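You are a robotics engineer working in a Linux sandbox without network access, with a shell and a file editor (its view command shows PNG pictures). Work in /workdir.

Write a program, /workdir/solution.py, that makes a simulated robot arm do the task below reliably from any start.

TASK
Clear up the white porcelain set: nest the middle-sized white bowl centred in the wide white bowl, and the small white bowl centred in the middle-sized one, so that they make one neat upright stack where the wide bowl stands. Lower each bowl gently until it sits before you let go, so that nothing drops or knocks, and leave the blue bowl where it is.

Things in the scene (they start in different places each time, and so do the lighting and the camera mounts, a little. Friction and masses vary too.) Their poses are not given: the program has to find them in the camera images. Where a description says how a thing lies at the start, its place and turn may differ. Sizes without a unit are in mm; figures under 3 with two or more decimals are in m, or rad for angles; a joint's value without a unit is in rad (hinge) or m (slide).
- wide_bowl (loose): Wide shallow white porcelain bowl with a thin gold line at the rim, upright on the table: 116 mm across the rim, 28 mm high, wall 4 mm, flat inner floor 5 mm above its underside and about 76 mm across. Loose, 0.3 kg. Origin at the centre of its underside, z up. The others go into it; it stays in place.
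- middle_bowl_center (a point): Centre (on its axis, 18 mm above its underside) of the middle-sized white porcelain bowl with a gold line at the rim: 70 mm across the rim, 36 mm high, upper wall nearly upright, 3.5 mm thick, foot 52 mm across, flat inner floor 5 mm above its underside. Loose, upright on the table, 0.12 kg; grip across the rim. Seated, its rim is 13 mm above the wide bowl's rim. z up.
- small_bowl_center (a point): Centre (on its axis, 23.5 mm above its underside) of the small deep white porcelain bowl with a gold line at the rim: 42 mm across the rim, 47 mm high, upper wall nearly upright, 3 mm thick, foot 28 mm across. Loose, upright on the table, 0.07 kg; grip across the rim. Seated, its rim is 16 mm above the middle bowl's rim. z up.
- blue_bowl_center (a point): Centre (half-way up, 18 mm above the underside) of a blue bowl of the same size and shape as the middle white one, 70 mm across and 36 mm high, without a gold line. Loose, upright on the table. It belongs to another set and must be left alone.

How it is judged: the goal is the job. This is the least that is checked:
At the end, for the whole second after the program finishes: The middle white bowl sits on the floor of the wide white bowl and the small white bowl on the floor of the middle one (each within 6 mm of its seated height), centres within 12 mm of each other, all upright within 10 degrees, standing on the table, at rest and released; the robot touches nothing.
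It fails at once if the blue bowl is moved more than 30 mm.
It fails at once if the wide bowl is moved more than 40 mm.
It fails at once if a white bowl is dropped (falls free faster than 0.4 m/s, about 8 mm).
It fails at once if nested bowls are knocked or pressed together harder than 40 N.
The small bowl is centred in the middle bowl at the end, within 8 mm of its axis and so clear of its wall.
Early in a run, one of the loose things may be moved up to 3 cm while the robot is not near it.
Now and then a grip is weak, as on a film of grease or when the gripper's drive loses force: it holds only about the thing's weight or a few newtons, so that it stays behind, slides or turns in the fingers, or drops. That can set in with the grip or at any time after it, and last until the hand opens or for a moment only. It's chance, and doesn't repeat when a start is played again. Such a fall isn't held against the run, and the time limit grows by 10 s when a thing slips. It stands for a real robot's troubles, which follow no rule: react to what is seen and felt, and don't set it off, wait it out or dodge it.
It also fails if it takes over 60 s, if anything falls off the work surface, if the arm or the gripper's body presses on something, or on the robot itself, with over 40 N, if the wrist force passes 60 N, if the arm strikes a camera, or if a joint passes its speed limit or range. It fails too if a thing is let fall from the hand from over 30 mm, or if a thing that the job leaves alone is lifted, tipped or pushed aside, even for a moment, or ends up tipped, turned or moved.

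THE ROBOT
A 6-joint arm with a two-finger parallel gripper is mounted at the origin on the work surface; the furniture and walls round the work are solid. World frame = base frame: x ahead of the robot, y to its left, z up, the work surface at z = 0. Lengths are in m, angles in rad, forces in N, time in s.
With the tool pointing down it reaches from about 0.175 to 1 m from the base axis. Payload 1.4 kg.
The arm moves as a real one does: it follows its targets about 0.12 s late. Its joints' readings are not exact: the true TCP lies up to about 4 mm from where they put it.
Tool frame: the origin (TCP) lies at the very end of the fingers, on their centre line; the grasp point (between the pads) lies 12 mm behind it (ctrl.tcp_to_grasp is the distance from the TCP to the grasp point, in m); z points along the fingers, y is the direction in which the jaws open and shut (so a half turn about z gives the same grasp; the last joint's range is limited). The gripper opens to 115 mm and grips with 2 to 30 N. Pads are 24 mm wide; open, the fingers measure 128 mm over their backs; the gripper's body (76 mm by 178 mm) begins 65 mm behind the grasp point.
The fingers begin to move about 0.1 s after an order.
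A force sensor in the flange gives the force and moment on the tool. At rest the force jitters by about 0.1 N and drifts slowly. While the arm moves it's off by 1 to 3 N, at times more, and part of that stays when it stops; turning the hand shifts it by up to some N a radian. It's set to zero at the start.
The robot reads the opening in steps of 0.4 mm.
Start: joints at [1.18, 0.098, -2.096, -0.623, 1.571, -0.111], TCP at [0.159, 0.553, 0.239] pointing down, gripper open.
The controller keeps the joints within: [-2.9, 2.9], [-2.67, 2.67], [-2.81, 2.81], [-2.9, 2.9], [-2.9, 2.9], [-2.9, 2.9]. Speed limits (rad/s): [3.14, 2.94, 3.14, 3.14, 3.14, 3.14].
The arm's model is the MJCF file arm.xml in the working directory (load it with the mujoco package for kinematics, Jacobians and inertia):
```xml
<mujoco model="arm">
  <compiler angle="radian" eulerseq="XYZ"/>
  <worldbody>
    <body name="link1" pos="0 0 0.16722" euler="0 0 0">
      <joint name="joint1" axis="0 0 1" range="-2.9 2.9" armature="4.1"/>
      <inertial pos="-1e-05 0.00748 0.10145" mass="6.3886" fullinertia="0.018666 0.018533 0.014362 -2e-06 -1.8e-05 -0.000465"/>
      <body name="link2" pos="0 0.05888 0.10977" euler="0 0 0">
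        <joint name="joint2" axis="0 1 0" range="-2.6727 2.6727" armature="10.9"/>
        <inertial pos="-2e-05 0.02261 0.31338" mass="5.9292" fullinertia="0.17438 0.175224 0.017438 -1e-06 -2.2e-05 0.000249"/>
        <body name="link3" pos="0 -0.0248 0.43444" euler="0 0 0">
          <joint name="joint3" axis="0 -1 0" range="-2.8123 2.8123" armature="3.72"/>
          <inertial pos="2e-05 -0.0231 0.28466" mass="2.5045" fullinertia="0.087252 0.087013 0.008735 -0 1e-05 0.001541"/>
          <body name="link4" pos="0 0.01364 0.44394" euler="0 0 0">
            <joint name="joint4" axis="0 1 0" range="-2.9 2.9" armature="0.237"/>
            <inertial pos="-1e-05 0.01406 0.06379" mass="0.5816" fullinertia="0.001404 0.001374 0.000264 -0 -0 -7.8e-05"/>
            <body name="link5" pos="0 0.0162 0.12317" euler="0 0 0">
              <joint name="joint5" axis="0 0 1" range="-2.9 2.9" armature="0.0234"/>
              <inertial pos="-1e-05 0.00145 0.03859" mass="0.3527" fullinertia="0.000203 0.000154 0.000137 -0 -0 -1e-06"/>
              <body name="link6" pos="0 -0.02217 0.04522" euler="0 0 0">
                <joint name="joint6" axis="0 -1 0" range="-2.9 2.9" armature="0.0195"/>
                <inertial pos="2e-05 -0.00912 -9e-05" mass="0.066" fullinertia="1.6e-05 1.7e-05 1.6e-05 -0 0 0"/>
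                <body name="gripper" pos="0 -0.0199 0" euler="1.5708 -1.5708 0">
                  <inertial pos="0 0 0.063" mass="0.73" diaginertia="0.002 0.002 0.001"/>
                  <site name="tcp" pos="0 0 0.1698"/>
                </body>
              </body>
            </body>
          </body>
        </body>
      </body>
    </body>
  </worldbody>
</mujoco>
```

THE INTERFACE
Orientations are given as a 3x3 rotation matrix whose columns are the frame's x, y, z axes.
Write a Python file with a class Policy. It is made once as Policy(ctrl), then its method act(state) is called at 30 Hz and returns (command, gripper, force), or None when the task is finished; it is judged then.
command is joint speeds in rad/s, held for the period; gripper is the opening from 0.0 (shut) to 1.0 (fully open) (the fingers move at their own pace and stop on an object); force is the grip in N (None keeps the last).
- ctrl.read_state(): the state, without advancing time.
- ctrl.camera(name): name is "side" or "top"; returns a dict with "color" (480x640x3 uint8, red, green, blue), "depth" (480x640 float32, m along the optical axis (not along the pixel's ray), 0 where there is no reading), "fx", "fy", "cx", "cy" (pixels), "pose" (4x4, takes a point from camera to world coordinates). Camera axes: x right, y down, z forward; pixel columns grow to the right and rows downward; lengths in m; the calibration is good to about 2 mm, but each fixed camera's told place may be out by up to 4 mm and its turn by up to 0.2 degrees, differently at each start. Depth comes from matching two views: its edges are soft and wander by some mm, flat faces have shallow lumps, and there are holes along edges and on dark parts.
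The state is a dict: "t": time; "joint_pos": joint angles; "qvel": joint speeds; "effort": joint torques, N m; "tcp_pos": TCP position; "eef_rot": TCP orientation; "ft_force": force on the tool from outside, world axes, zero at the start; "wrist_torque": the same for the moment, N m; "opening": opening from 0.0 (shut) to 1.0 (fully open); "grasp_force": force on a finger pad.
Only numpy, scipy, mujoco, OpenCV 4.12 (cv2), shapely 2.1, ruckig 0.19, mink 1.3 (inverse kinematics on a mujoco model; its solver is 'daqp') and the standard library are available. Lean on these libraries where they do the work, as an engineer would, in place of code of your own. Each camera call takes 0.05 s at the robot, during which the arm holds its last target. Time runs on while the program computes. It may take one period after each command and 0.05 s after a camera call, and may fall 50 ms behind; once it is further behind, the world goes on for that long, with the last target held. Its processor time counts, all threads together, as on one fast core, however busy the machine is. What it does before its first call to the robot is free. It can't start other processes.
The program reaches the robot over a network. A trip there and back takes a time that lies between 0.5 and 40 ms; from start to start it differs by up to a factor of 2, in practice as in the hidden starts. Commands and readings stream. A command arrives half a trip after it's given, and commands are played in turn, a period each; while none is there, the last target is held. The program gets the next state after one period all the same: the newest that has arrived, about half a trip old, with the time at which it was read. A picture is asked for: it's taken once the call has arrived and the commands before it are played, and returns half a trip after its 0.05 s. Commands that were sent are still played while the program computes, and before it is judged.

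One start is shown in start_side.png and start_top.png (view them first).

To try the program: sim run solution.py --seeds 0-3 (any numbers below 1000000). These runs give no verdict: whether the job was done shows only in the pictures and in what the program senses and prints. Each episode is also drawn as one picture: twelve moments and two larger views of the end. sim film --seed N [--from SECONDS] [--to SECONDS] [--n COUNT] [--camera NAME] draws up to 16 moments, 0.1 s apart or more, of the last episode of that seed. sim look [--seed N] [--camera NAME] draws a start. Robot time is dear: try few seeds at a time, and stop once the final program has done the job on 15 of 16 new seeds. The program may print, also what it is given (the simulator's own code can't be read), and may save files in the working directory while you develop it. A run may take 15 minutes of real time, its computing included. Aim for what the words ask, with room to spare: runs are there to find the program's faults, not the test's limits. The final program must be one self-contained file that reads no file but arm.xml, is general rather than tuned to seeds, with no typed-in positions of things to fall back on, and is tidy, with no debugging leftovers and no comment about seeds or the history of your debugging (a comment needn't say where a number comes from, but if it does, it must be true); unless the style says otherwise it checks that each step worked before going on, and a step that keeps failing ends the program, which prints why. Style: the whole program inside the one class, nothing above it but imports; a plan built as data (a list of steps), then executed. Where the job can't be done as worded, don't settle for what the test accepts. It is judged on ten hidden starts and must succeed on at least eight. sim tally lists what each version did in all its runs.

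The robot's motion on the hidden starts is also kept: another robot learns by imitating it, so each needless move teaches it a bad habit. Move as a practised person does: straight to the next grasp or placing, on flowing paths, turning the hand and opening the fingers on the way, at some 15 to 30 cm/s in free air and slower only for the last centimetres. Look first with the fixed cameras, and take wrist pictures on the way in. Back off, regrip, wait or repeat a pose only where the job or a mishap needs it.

View /workdir/start_side.png

View /workdir/start_top.png

```bash
cd /workdir; ls -la; cat arm.xml; sim --help; sim run --help; nproc; python -V
```

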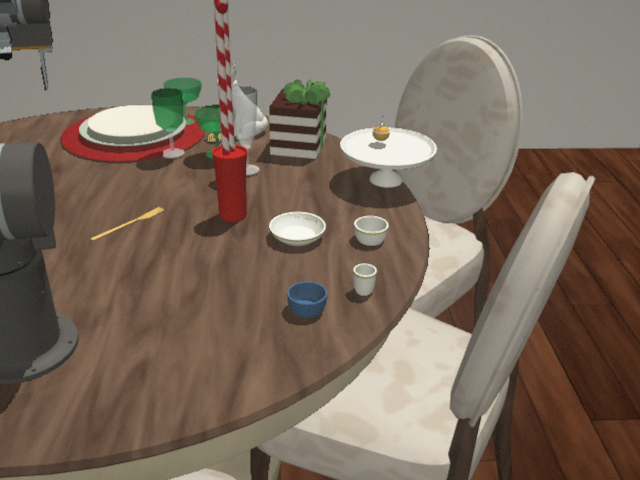

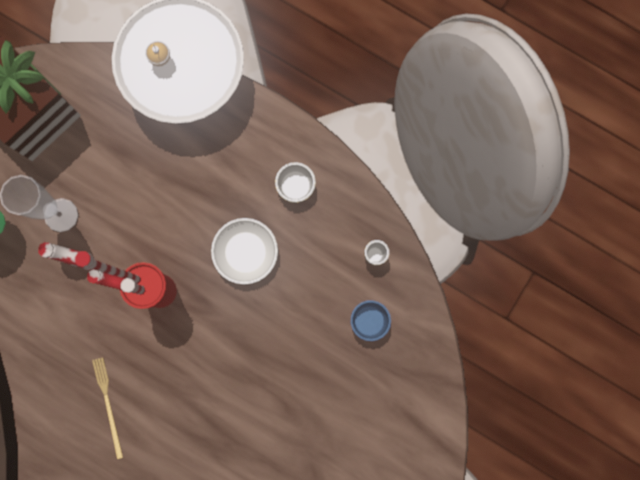

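```text
total 800
drwxr-xr-x  3 agent agent   4096 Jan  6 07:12 .
drwxr-xr-x 23 root  root    4096 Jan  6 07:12 ..
-rw-r--r--  1 agent agent   2087 Jan  1  1970 arm.xml
drwxr-xr-x  2 agent agent   4096 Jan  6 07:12 pics
-rw-r--r--  1 agent agent 457942 Jan  1  1970 start_side.png
-rw-r--r--  1 agent agent 340235 Jan  1  1970 start_top.png
<mujoco model="arm">
  <compiler angle="radian" eulerseq="XYZ"/>
  <worldbody>
    <body name="link1" pos="0 0 0.16722" euler="0 0 0">
      <joint name="joint1" axis="0 0 1" range="-2.9 2.9" armature="4.1"/>
      <inertial pos="-1e-05 0.00748 0.10145" mass="6.3886" fullinertia="0.018666 0.018533 0.014362 -2e-06 -1.8e-05 -0.000465"/>
      <body name="link2" pos="0 0.05888 0.10977" euler="0 0 0">
        <joint name="joint2" axis="0 1 0" range="-2.6727 2.6727" armature="10.9"/>
        <inertial pos="-2e-05 0.02261 0.31338" mass="5.9292" fullinertia="0.17438 0.175224 0.017438 -1e-06 -2.2e-05 0.000249"/>
        <body name="link3" pos="0 -0.0248 0.43444" euler="0 0 0">
          <joint name="joint3" axis="0 -1 0" range="-2.8123 2.8123" armature="3.72"/>
          <inertial pos="2e-05 -0.0231 0.28466" mass="2.5045" fullinertia="0.087252 0.087013 0.008735 -0 1e-05 0.001541"/>
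          <body name="link4" pos="0 0.01364 0.44394" euler="0 0 0">
            <joint name="joint4" axis="0 1 0" range="-2.9 2.9" armature="0.237"/>
            <inertial pos="-1e-05 0.01406 0.06379" mass="0.5816" fullinertia="0.001404 0.001374 0.000264 -0 -0 -7.8e-05"/>
            <body name="link5" pos="0 0.0162 0.12317" euler="0 0 0">
              <joint name="joint5" axis="0 0 1" range="-2.9 2.9" armature="0.0234"/>
              <inertial pos="-1e-05 0.00145 0.03859" mass="0.3527" fullinertia="0.000203 0.000154 0.000137 -0 -0 -1e-06"/>
              <body name="link6" pos="0 -0.02217 0.04522" euler="0 0 0">
                <joint name="joint6" axis="0 -1 0" range="-2.9 2.9" armature="0.0195"/>
                <inertial pos="2e-05 -0.00912 -9e-05" mass="0.066" fullinertia="1.6e-05 1.7e-05 1.6e-05 -0 0 0"/>
                <body name="gripper" pos="0 -0.0199 0" euler="1.5708 -1.5708 0">
                  <inertial pos="0 0 0.063" mass="0.73" diaginertia="0.002 0.002 0.001"/>
                  <site name="tcp" pos="0 0 0.1698"/>
                </body>
              </body>
            </body>
          </body>
        </body>
      </body>
    </body>
  </worldbody>
</mujoco>usage: sim [-h] {run,look,film,tally} ...

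positional arguments:
  {run,look,film,tally}

options:
  -h, --help            show this help message and exit
usage: sim run [-h] [--seeds SEEDS] [--film] program

positional arguments:
  program

options:
  -h, --help     show this help message and exit
  --seeds SEEDS
  --film
4
Python 3.13.15
```

```bash
cd /workdir; sim look --help; sim film --help; for s in 1 2 3 4 5 6; do sim look --seed $s; done; ls pics
```

```text
usage: sim look [-h] [--seed SEED] [--camera CAMERA]

options:
  -h, --help       show this help message and exit
  --seed SEED
  --camera CAMERA
usage: sim film [-h] [--seed SEED] [--from START] [--to STOP] [--n N]
                [--camera CAMERA]

options:
  -h, --help       show this help message and exit
  --seed SEED
  --from START
  --to STOP
  --n N
  --camera CAMERA
picture: /workdir/pics/look_1.png
picture: /workdir/pics/look_2.png
picture: /workdir/pics/look_3.png
picture: /workdir/pics/look_4.png
picture: /workdir/pics/look_5.png
picture: /workdir/pics/look_6.png
look_1.png
look_2.png
look_3.png
look_4.png
look_5.png
look_6.png
```

View /workdir/pics/look_1.png

```bash
cd /workdir; python -c "
import cv2
for i in range(1,7): print(cv2.imread(f'pics/look_{i}.png').shape)"
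```

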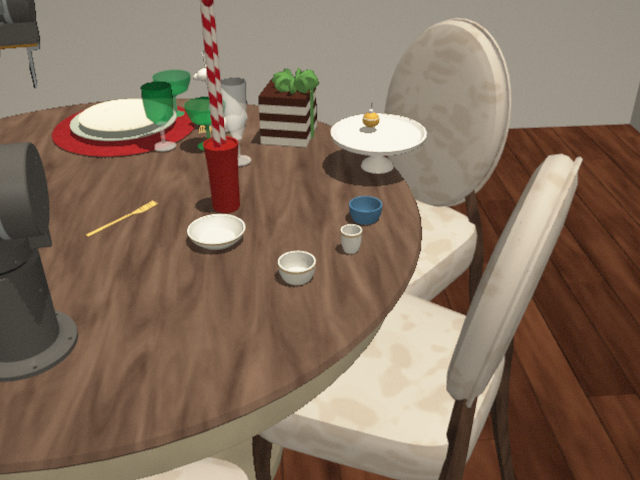

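```text
(480, 640, 3)
(480, 640, 3)
(480, 640, 3)
(480, 640, 3)
(480, 640, 3)
(480, 640, 3)
```

```bash
cd /workdir; for s in 1 2 3 4 5 6 7 8 9 10 11 12; do sim look --seed $s --camera top; done | tail -2; python -c "
import cv2,glob,numpy as np
fs=sorted(glob.glob('pics/*'));print(fs)"
```

```text
picture: /workdir/pics/look_17.png
picture: /workdir/pics/look_18.png
['pics/look_1.png', 'pics/look_10.png', 'pics/look_11.png', 'pics/look_12.png', 'pics/look_13.png', 'pics/look_14.png', 'pics/look_15.png', 'pics/look_16.png', 'pics/look_17.png', 'pics/look_18.png', 'pics/look_2.png', 'pics/look_3.png', 'pics/look_4.png', 'pics/look_5.png', 'pics/look_6.png', 'pics/look_7.png', 'pics/look_8.png', 'pics/look_9.png']
```

```bash
cd /workdir; python -c "
import cv2,glob,numpy as np
im=[cv2.resize(cv2.imread(f'pics/look_{i}.png'),(480,360)) for i in range(7,19)]
cv2.imwrite('m.png',np.vstack([np.hstack(im[i:i+4]) for i in (0,4,8)]))"
```

View /workdir/m.png

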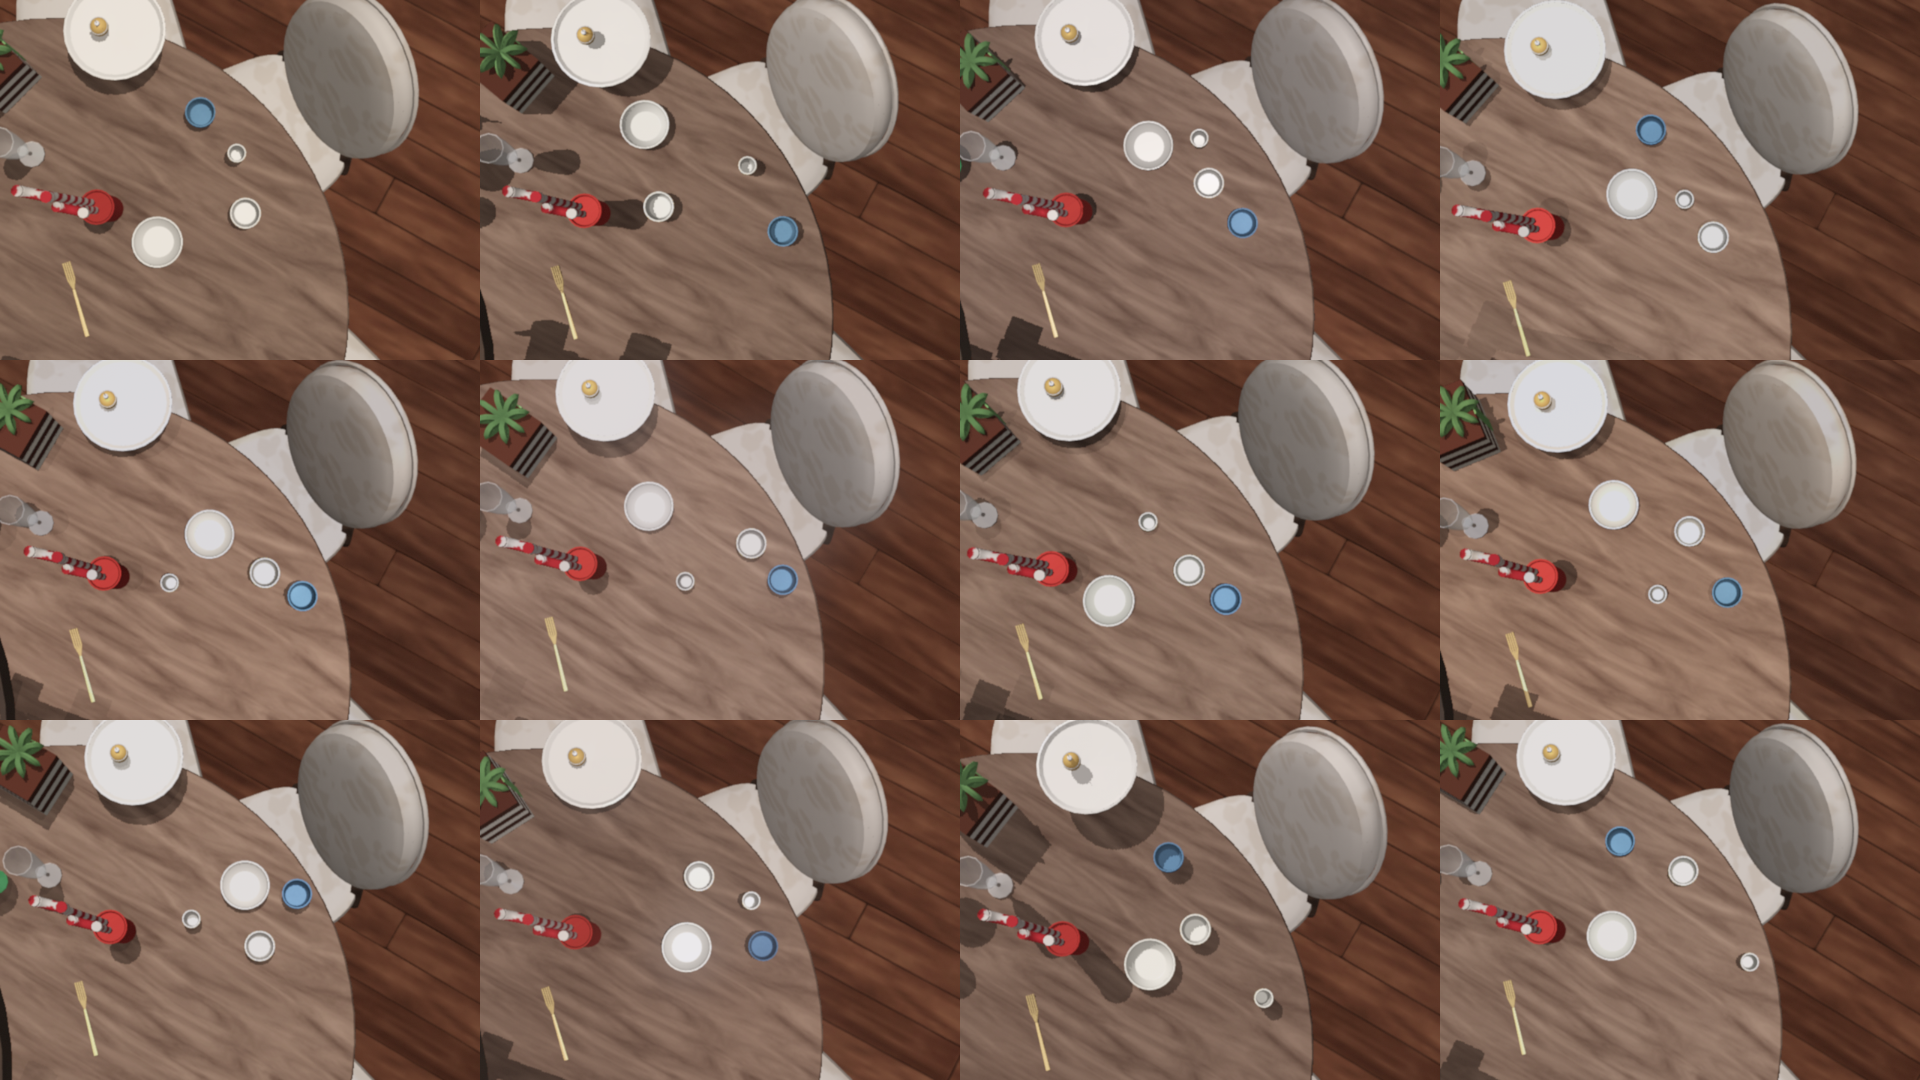

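```bash
cd /workdir; mkdir -p data; cat > probe.py <<'E'
import numpy as np, pickle, os, time
class Policy:
    def __init__(s, ctrl):
        s.c=ctrl; s.n=0
        print([a for a in dir(ctrl) if not a.startswith('_')], ctrl.tcp_to_grasp)
        st=ctrl.read_state(); print(st)
        d={'st':st}
        for k in ('top','side'):
            d[k]=[ctrl.camera(k) for _ in range(2)]
        n=len(os.listdir('data'))
        pickle.dump(d,open(f'data/p{time.time():.2f}.pkl','wb'))
        print(ctrl.read_state()['t'])
    def act(s,st):
        return None
E
sim run probe.py --seeds 1-4; ls data pics
```

```text
seed 1: ran (1.54 s)
  peaks (forces smoothed over 0.04 s; joint_speed as a share of its limit): {'wrist_N': 0.02, 'joint_speed': 0.0}
  printed:
    ['Unreachable', 'camera', 'read_state', 'tcp_to_grasp'] 0.0115
    {'t': 0.0, 'joint_pos': array([ 1.17960041,  0.09859444, -2.09572314, -0.62242101,  1.57080067,
           -0.11139812]), 'qvel': array([-0.00021042,  0.00021529, -0.00108566, -0.00068652,  0.0015732 ,
            0.00125378]), 'effort': array([ 5.45538248e-03, -1.78193653e+01,  1.51878935e+01, -2.28453240e+00,
            7.33428901e-03,  6.56684151e-03]), 'tcp_pos': array([0.15875043, 0.55253479, 0.23804958]), 'eef_rot': array([[ 2.76161080e-01,  9.61111273e-01, -4.23525945e-04],
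           [ 9.61110745e-01, -2.76161375e-01, -1.01546097e-03],
           [-1.09293249e-03, -1.26624540e-04, -9.99999395e-01]]), 'ft_force': array([0., 0., 0.]), 'wrist_torque': array([0.01322535, 0.00881639, 0.00498346]), 'grasp_force': 0.0, 'opening': 0.9990269331016507}
    0.2417
seed 2: ran (1.55 s)
  peaks (forces smoothed over 0.04 s; joint_speed as a share of its limit): {'wrist_N': 0.02, 'joint_speed': 0.0}
  printed:
    ['Unreachable', 'camera', 'read_state', 'tcp_to_grasp'] 0.0115
    {'t': 0.0, 'joint_pos': array([ 1.17960538,  0.09859456, -2.09572076, -0.62241768,  1.57079665,
           -0.11139516]), 'qvel': array([-0.000369  , -0.00057866,  0.0008089 , -0.00017479,  0.00095703,
           -0.00079082]), 'effort': array([ 3.95719847e-03, -1.78255578e+01,  1.51841420e+01, -2.28571573e+00,
            2.08721963e-04, -5.03560021e-03]), 'tcp_pos': array([0.15874862, 0.55253563, 0.23805021]), 'eef_rot': array([[ 2.76159151e-01,  9.61111829e-01, -4.20222310e-04],
           [ 9.61111297e-01, -2.76159443e-01, -1.01799384e-03],
           [-1.09445428e-03, -1.22752096e-04, -9.99999394e-01]]), 'ft_force': array([0., 0., 0.]), 'wrist_torque': array([-0.00020302,  0.00192135,  0.00144888]), 'grasp_force': 0.0, 'opening': 0.9990269331016507}
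    0.25
seed 3: ran (1.54 s)
  peaks (forces smoothed over 0.04 s; joint_speed as a share of its limit): {'wrist_N': 0.02, 'joint_speed': 0.0}
  printed:
    ['Unreachable', 'camera', 'read_state', 'tcp_to_grasp'] 0.0115
    {'t': 0.0, 'joint_pos': array([ 1.1796018 ,  0.0985939 , -2.09572445, -0.6224181 ,  1.57080563,
           -0.11140007]), 'qvel': array([-5.78415845e-04,  6.26485974e-04,  1.39407969e-04,  7.83448069e-05,
           -6.47045281e-05, -4.92198691e-04]), 'effort': array([-1.92258691e-03, -1.78359618e+01,  1.51825593e+01, -2.27783424e+00,
            3.52379729e-03, -9.82614930e-04]), 'tcp_pos': array([0.15874822, 0.55253429, 0.23804871]), 'eef_rot': array([[ 2.76157876e-01,  9.61112191e-01, -4.29520044e-04],
           [ 9.61111662e-01, -2.76158178e-01, -1.01697369e-03],
           [-1.09604128e-03, -1.31971430e-04, -9.99999391e-01]]), 'ft_force': array([0., 0., 0.]), 'wrist_torque': array([-0.01041158,  0.00163074,  0.00793701]), 'grasp_force': 0.0, 'opening': 0.9990269331016507}
    0.2417
seed 4: ran (1.55 s)
  peaks (forces smoothed over 0.04 s; joint_speed as a share of its limit): {'wrist_N': 0.02, 'joint_speed': 0.0}
  printed:
    ['Unreachable', 'camera', 'read_state', 'tcp_to_grasp'] 0.0115
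    {'t': 0.0, 'joint_pos': array([ 1.17960128,  0.09859459, -2.0957218 , -0.62241514,  1.57080144,
           -0.11140032]), 'qvel': array([-0.00010592,  0.00029225, -0.00036146, -0.00120122, -0.00040042,
            0.00044671]), 'effort': array([ 2.73204443e-03, -1.78310085e+01,  1.51825279e+01, -2.28292983e+00,
           -6.07392437e-03, -3.81947302e-03]), 'tcp_pos': array([0.15874956, 0.55253442, 0.23804921]), 'eef_rot': array([[ 2.76158132e-01,  9.61112119e-01, -4.26025659e-04],
           [ 9.61111587e-01, -2.76158431e-01, -1.01950548e-03],
           [-1.09750965e-03, -1.27913467e-04, -9.99999390e-01]]), 'ft_force': array([0., 0., 0.]), 'wrist_torque': array([ 0.00184693, -0.00345438,  0.01616481]), 'grasp_force': 0.0, 'opening': 0.9990269331016507}
    0.25
4 run
data:
p1799219770.99.pkl
p1799219772.07.pkl
p1799219772.40.pkl
p1799219772.86.pkl

pics:
look_1.png
look_10.png
look_11.png
look_12.png
look_13.png
look_14.png
look_15.png
look_16.png
look_17.png
look_18.png
look_2.png
look_3.png
look_4.png
look_5.png
look_6.png
look_7.png
look_8.png
look_9.png
```

```bash
cd /workdir; cat > viz.py <<'E'
import pickle,glob,numpy as np,cv2
import matplotlib; matplotlib.use('Agg'); import matplotlib.pyplot as plt
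E
python viz.py; cat > viz.py <<'E'
import pickle,glob,numpy as np,cv2
np.set_printoptions(precision=4,suppress=True)
def cloud(c):
    v,u=np.mgrid[:480,:640]; d=c['depth']
    p=np.stack([(u-c['cx'])/c['fx']*d,(v-c['cy'])/c['fy']*d,d],-1)
    return p@c['pose'][:3,:3].T+c['pose'][:3,3]
def cm(z,a,b,m=None):
    im=cv2.applyColorMap(np.uint8(np.clip((z-a)/(b-a),0,1)*255),cv2.COLORMAP_TURBO)
    if m is not None: im[m]=0
    return im
if __name__=='__main__':
  for f in sorted(glob.glob('data/p*')):
    d=pickle.load(open(f,'rb'))
    for k in ('top','side'):
        c=d[k][0]; print(k,c['fx'],c['fy'],c['cx'],c['cy'],c.keys()); print(c['pose'])
  rows=[]
  for k in ('top','side'):
    c=d[k][0];P=cloud(c)
    rows.append(np.hstack([c['color'][...,::-1],cm(P[...,2],-.01,.06,c['depth']==0),cm(P[...,2],0,.5,c['depth']==0)]))
  cv2.imwrite('m.png',np.vstack(rows))
E
python viz.py
```

View /workdir/m.png

```text
top 776.0108326948757 776.0108326948757 310.79579636645866 249.07575359496434 dict_keys(['color', 'depth', 'fx', 'fy', 'cx', 'cy', 'pose'])
[[-0.0291 -0.996   0.0841  0.4276]
 [-0.9996  0.0294  0.0024 -0.0582]
 [-0.0048 -0.084  -0.9965  1.381 ]
 [ 0.      0.      0.      1.    ]]
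side 695.6326636983947 695.6326636983947 321.8116690090686 244.98472519769933 dict_keys(['color', 'depth', 'fx', 'fy', 'cx', 'cy', 'pose'])
[[ 0.8282 -0.2945  0.4769 -0.0776]
 [-0.5602 -0.4088  0.7205 -1.0025]
 [-0.0172 -0.8638 -0.5035  0.7334]
 [ 0.      0.      0.      1.    ]]
top 776.0108326948757 776.0108326948757 310.79579636645866 249.07575359496434 dict_keys(['color', 'depth', 'fx', 'fy', 'cx', 'cy', 'pose'])
[[-0.0194 -0.9978  0.0633  0.4431]
 [-0.9998  0.0189 -0.0079 -0.0516]
 [ 0.0067 -0.0634 -0.998   1.3544]
 [ 0.      0.      0.      1.    ]]
side 695.6326636983947 695.6326636983947 321.8116690090686 244.98472519769933 dict_keys(['color', 'depth', 'fx', 'fy', 'cx', 'cy', 'pose'])
[[ 0.8246 -0.3092  0.4737 -0.0822]
 [-0.5656 -0.4382  0.6986 -0.9962]
 [-0.0084 -0.844  -0.5363  0.7387]
 [ 0.      0.      0.      1.    ]]
top 776.0108326948757 776.0108326948757 310.79579636645866 249.07575359496434 dict_keys(['color', 'depth', 'fx', 'fy', 'cx', 'cy', 'pose'])
[[-0.0126 -0.9974  0.0711  0.4431]
 [-0.9999  0.0129  0.0037 -0.0587]
 [-0.0046 -0.071  -0.9975  1.3763]
 [ 0.      0.      0.      1.    ]]
side 695.6326636983947 695.6326636983947 321.8116690090686 244.98472519769933 dict_keys(['color', 'depth', 'fx', 'fy', 'cx', 'cy', 'pose'])
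[[ 0.8344 -0.2649  0.4833 -0.1   ]
 [-0.5505 -0.442   0.7082 -1.0059]
 [ 0.026  -0.857  -0.5146  0.7298]
 [ 0.      0.      0.      1.    ]]
top 776.0108326948757 776.0108326948757 310.79579636645866 249.07575359496434 dict_keys(['color', 'depth', 'fx', 'fy', 'cx', 'cy', 'pose'])
[[-0.0316 -0.9954  0.09    0.4449]
 [-0.9995  0.0309 -0.0088 -0.0531]
 [ 0.006  -0.0903 -0.9959  1.3518]
 [ 0.      0.      0.      1.    ]]
side 695.6326636983947 695.6326636983947 321.8116690090686 244.98472519769933 dict_keys(['color', 'depth', 'fx', 'fy', 'cx', 'cy', 'pose'])
[[ 0.8239 -0.2787  0.4934 -0.0931]
 [-0.5664 -0.4347  0.7002 -0.9943]
 [ 0.0193 -0.8564 -0.516   0.7392]
 [ 0.      0.      0.      1.    ]]
Traceback (most recent call last):
  File "/workdir/viz.py", line 2, in <module>
    import matplotlib; matplotlib.use('Agg'); import matplotlib.pyplot as plt
    ^^^^^^^^^^^^^^^^^
ModuleNotFoundError: No module named 'matplotlib'
```

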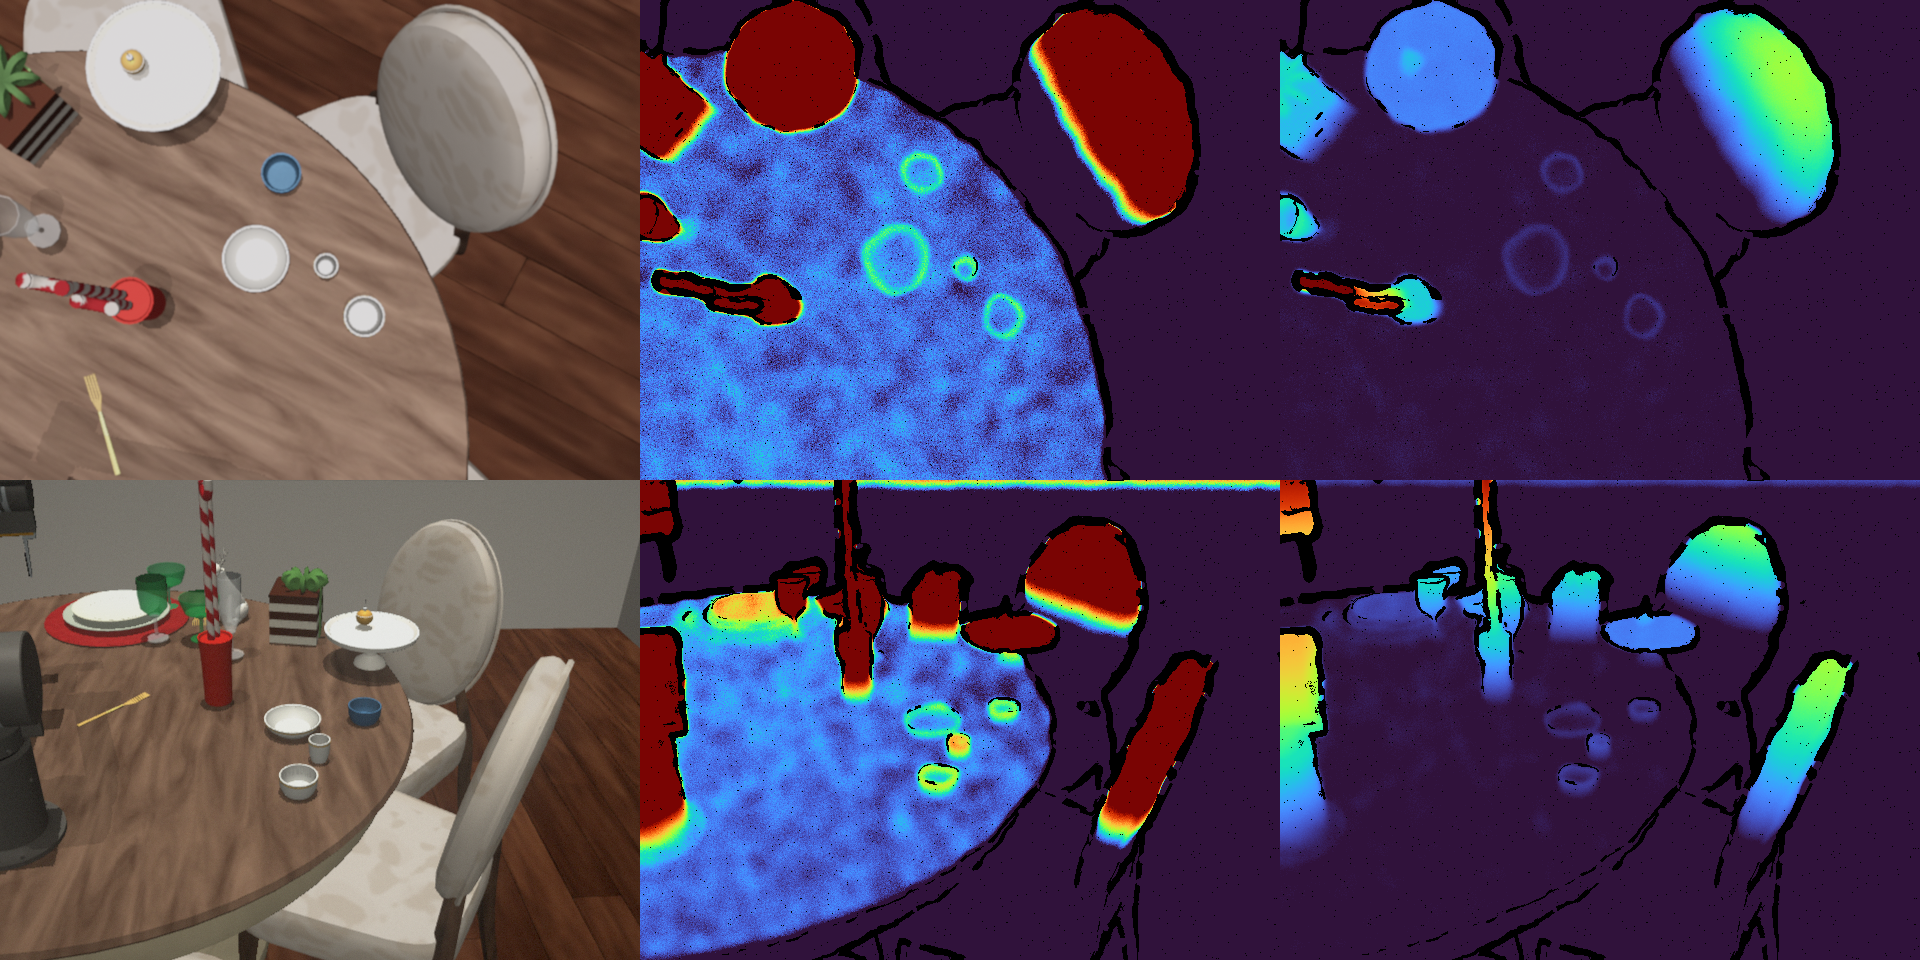

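```bash
cd /workdir; cat > v2.py <<'E'
from viz import *
fs=sorted(glob.glob('data/p*'))
rows=[]
for f in fs[:4]:
    d=pickle.load(open(f,'rb'))
    a=cv2.resize(d['top'][0]['color'][130:360,170:430,::-1],None,fx=3,fy=3,interpolation=cv2.INTER_CUBIC)
    rows.append(a)
cv2.imwrite('m.png',np.vstack([np.hstack(rows[:2]),np.hstack(rows[2:])]))
H=np.full((280,280),-1.)
for k in('top','side'):
    c=d[k][0];P=cloud(c)[c['depth']>0]
    i=((1.1-P[:,0])/.005).astype(int);j=((.8-P[:,1])/.005).astype(int)
    m=(i>=0)&(i<280)&(j>=0)&(j<280)
    np.maximum.at(H,(i[m],j[m]),P[m,2])
    Q=P[(np.hypot(P[:,0]-.45,P[:,1]-.24)<.12)]
    for z in np.arange(0.05,.7,.05):
        q=Q[(Q[:,2]>z)&(Q[:,2]<z+.05)]
        if len(q): print(k,round(z,2),len(q),q.min(0),q.max(0))
im=cv2.resize(cm(H,0,.55,H<-.03),None,fx=4,fy=4,interpolation=0)
for x in np.arange(-.2,1.1,.1):
    cv2.putText(im,f'{x:.1f}',(0,int((1.1-x)*800)),0,.5,(255,255,255));cv2.line(im,(0,int((1.1-x)*800)),(1120,int((1.1-x)*800)),(90,90,90))
for y in np.arange(-.5,.8,.1):
    cv2.putText(im,f'{y:.1f}',(int((.8-y)*800),15),0,.5,(255,255,255));cv2.line(im,(int((.8-y)*800),0),(int((.8-y)*800),1120),(90,90,90))
cv2.imwrite('m2.png',im)
E
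python v2.py
```

View /workdir/m.png

View /workdir/m2.png

```text
top 0.05 128 [0.4476 0.1888 0.0507] [0.519  0.279  0.0999]
top 0.1 963 [0.4508 0.1876 0.1005] [0.5178 0.2545 0.15  ]
top 0.15 223 [0.4589 0.1959 0.15  ] [0.5068 0.2392 0.1993]
top 0.2 95 [0.467  0.2037 0.2002] [0.5001 0.2349 0.2498]
top 0.25 80 [0.4761 0.2034 0.2506] [0.4983 0.3403 0.2991]
top 0.3 65 [0.4805 0.2063 0.3003] [0.4966 0.3194 0.3487]
top 0.35 70 [0.4656 0.2032 0.3505] [0.4956 0.302  0.399 ]
top 0.4 213 [0.4655 0.1653 0.4003] [0.4933 0.2283 0.45  ]
top 0.45 115 [0.465  0.1622 0.4501] [0.4893 0.2132 0.4724]
top 0.5 119 [0.4799 0.1886 0.506 ] [0.4999 0.252  0.5499]
top 0.55 286 [0.4797 0.1837 0.55  ] [0.4965 0.2388 0.5846]
side 0.05 519 [0.453  0.1842 0.05  ] [0.522  0.3268 0.1   ]
side 0.1 846 [0.4504 0.1809 0.1   ] [0.5529 0.3082 0.15  ]
side 0.15 250 [0.4693 0.2081 0.15  ] [0.5197 0.2926 0.1999]
side 0.2 217 [0.4768 0.2109 0.2008] [0.5434 0.3144 0.2496]
side 0.25 172 [0.4754 0.2134 0.2505] [0.5128 0.2625 0.2999]
side 0.3 161 [0.4766 0.2062 0.3002] [0.5117 0.2645 0.3499]
side 0.35 150 [0.4754 0.2078 0.3505] [0.5152 0.2666 0.3993]
side 0.4 138 [0.4642 0.1711 0.4   ] [0.5122 0.2658 0.4498]
side 0.45 79 [0.4623 0.1651 0.4502] [0.503  0.2541 0.4729]
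```

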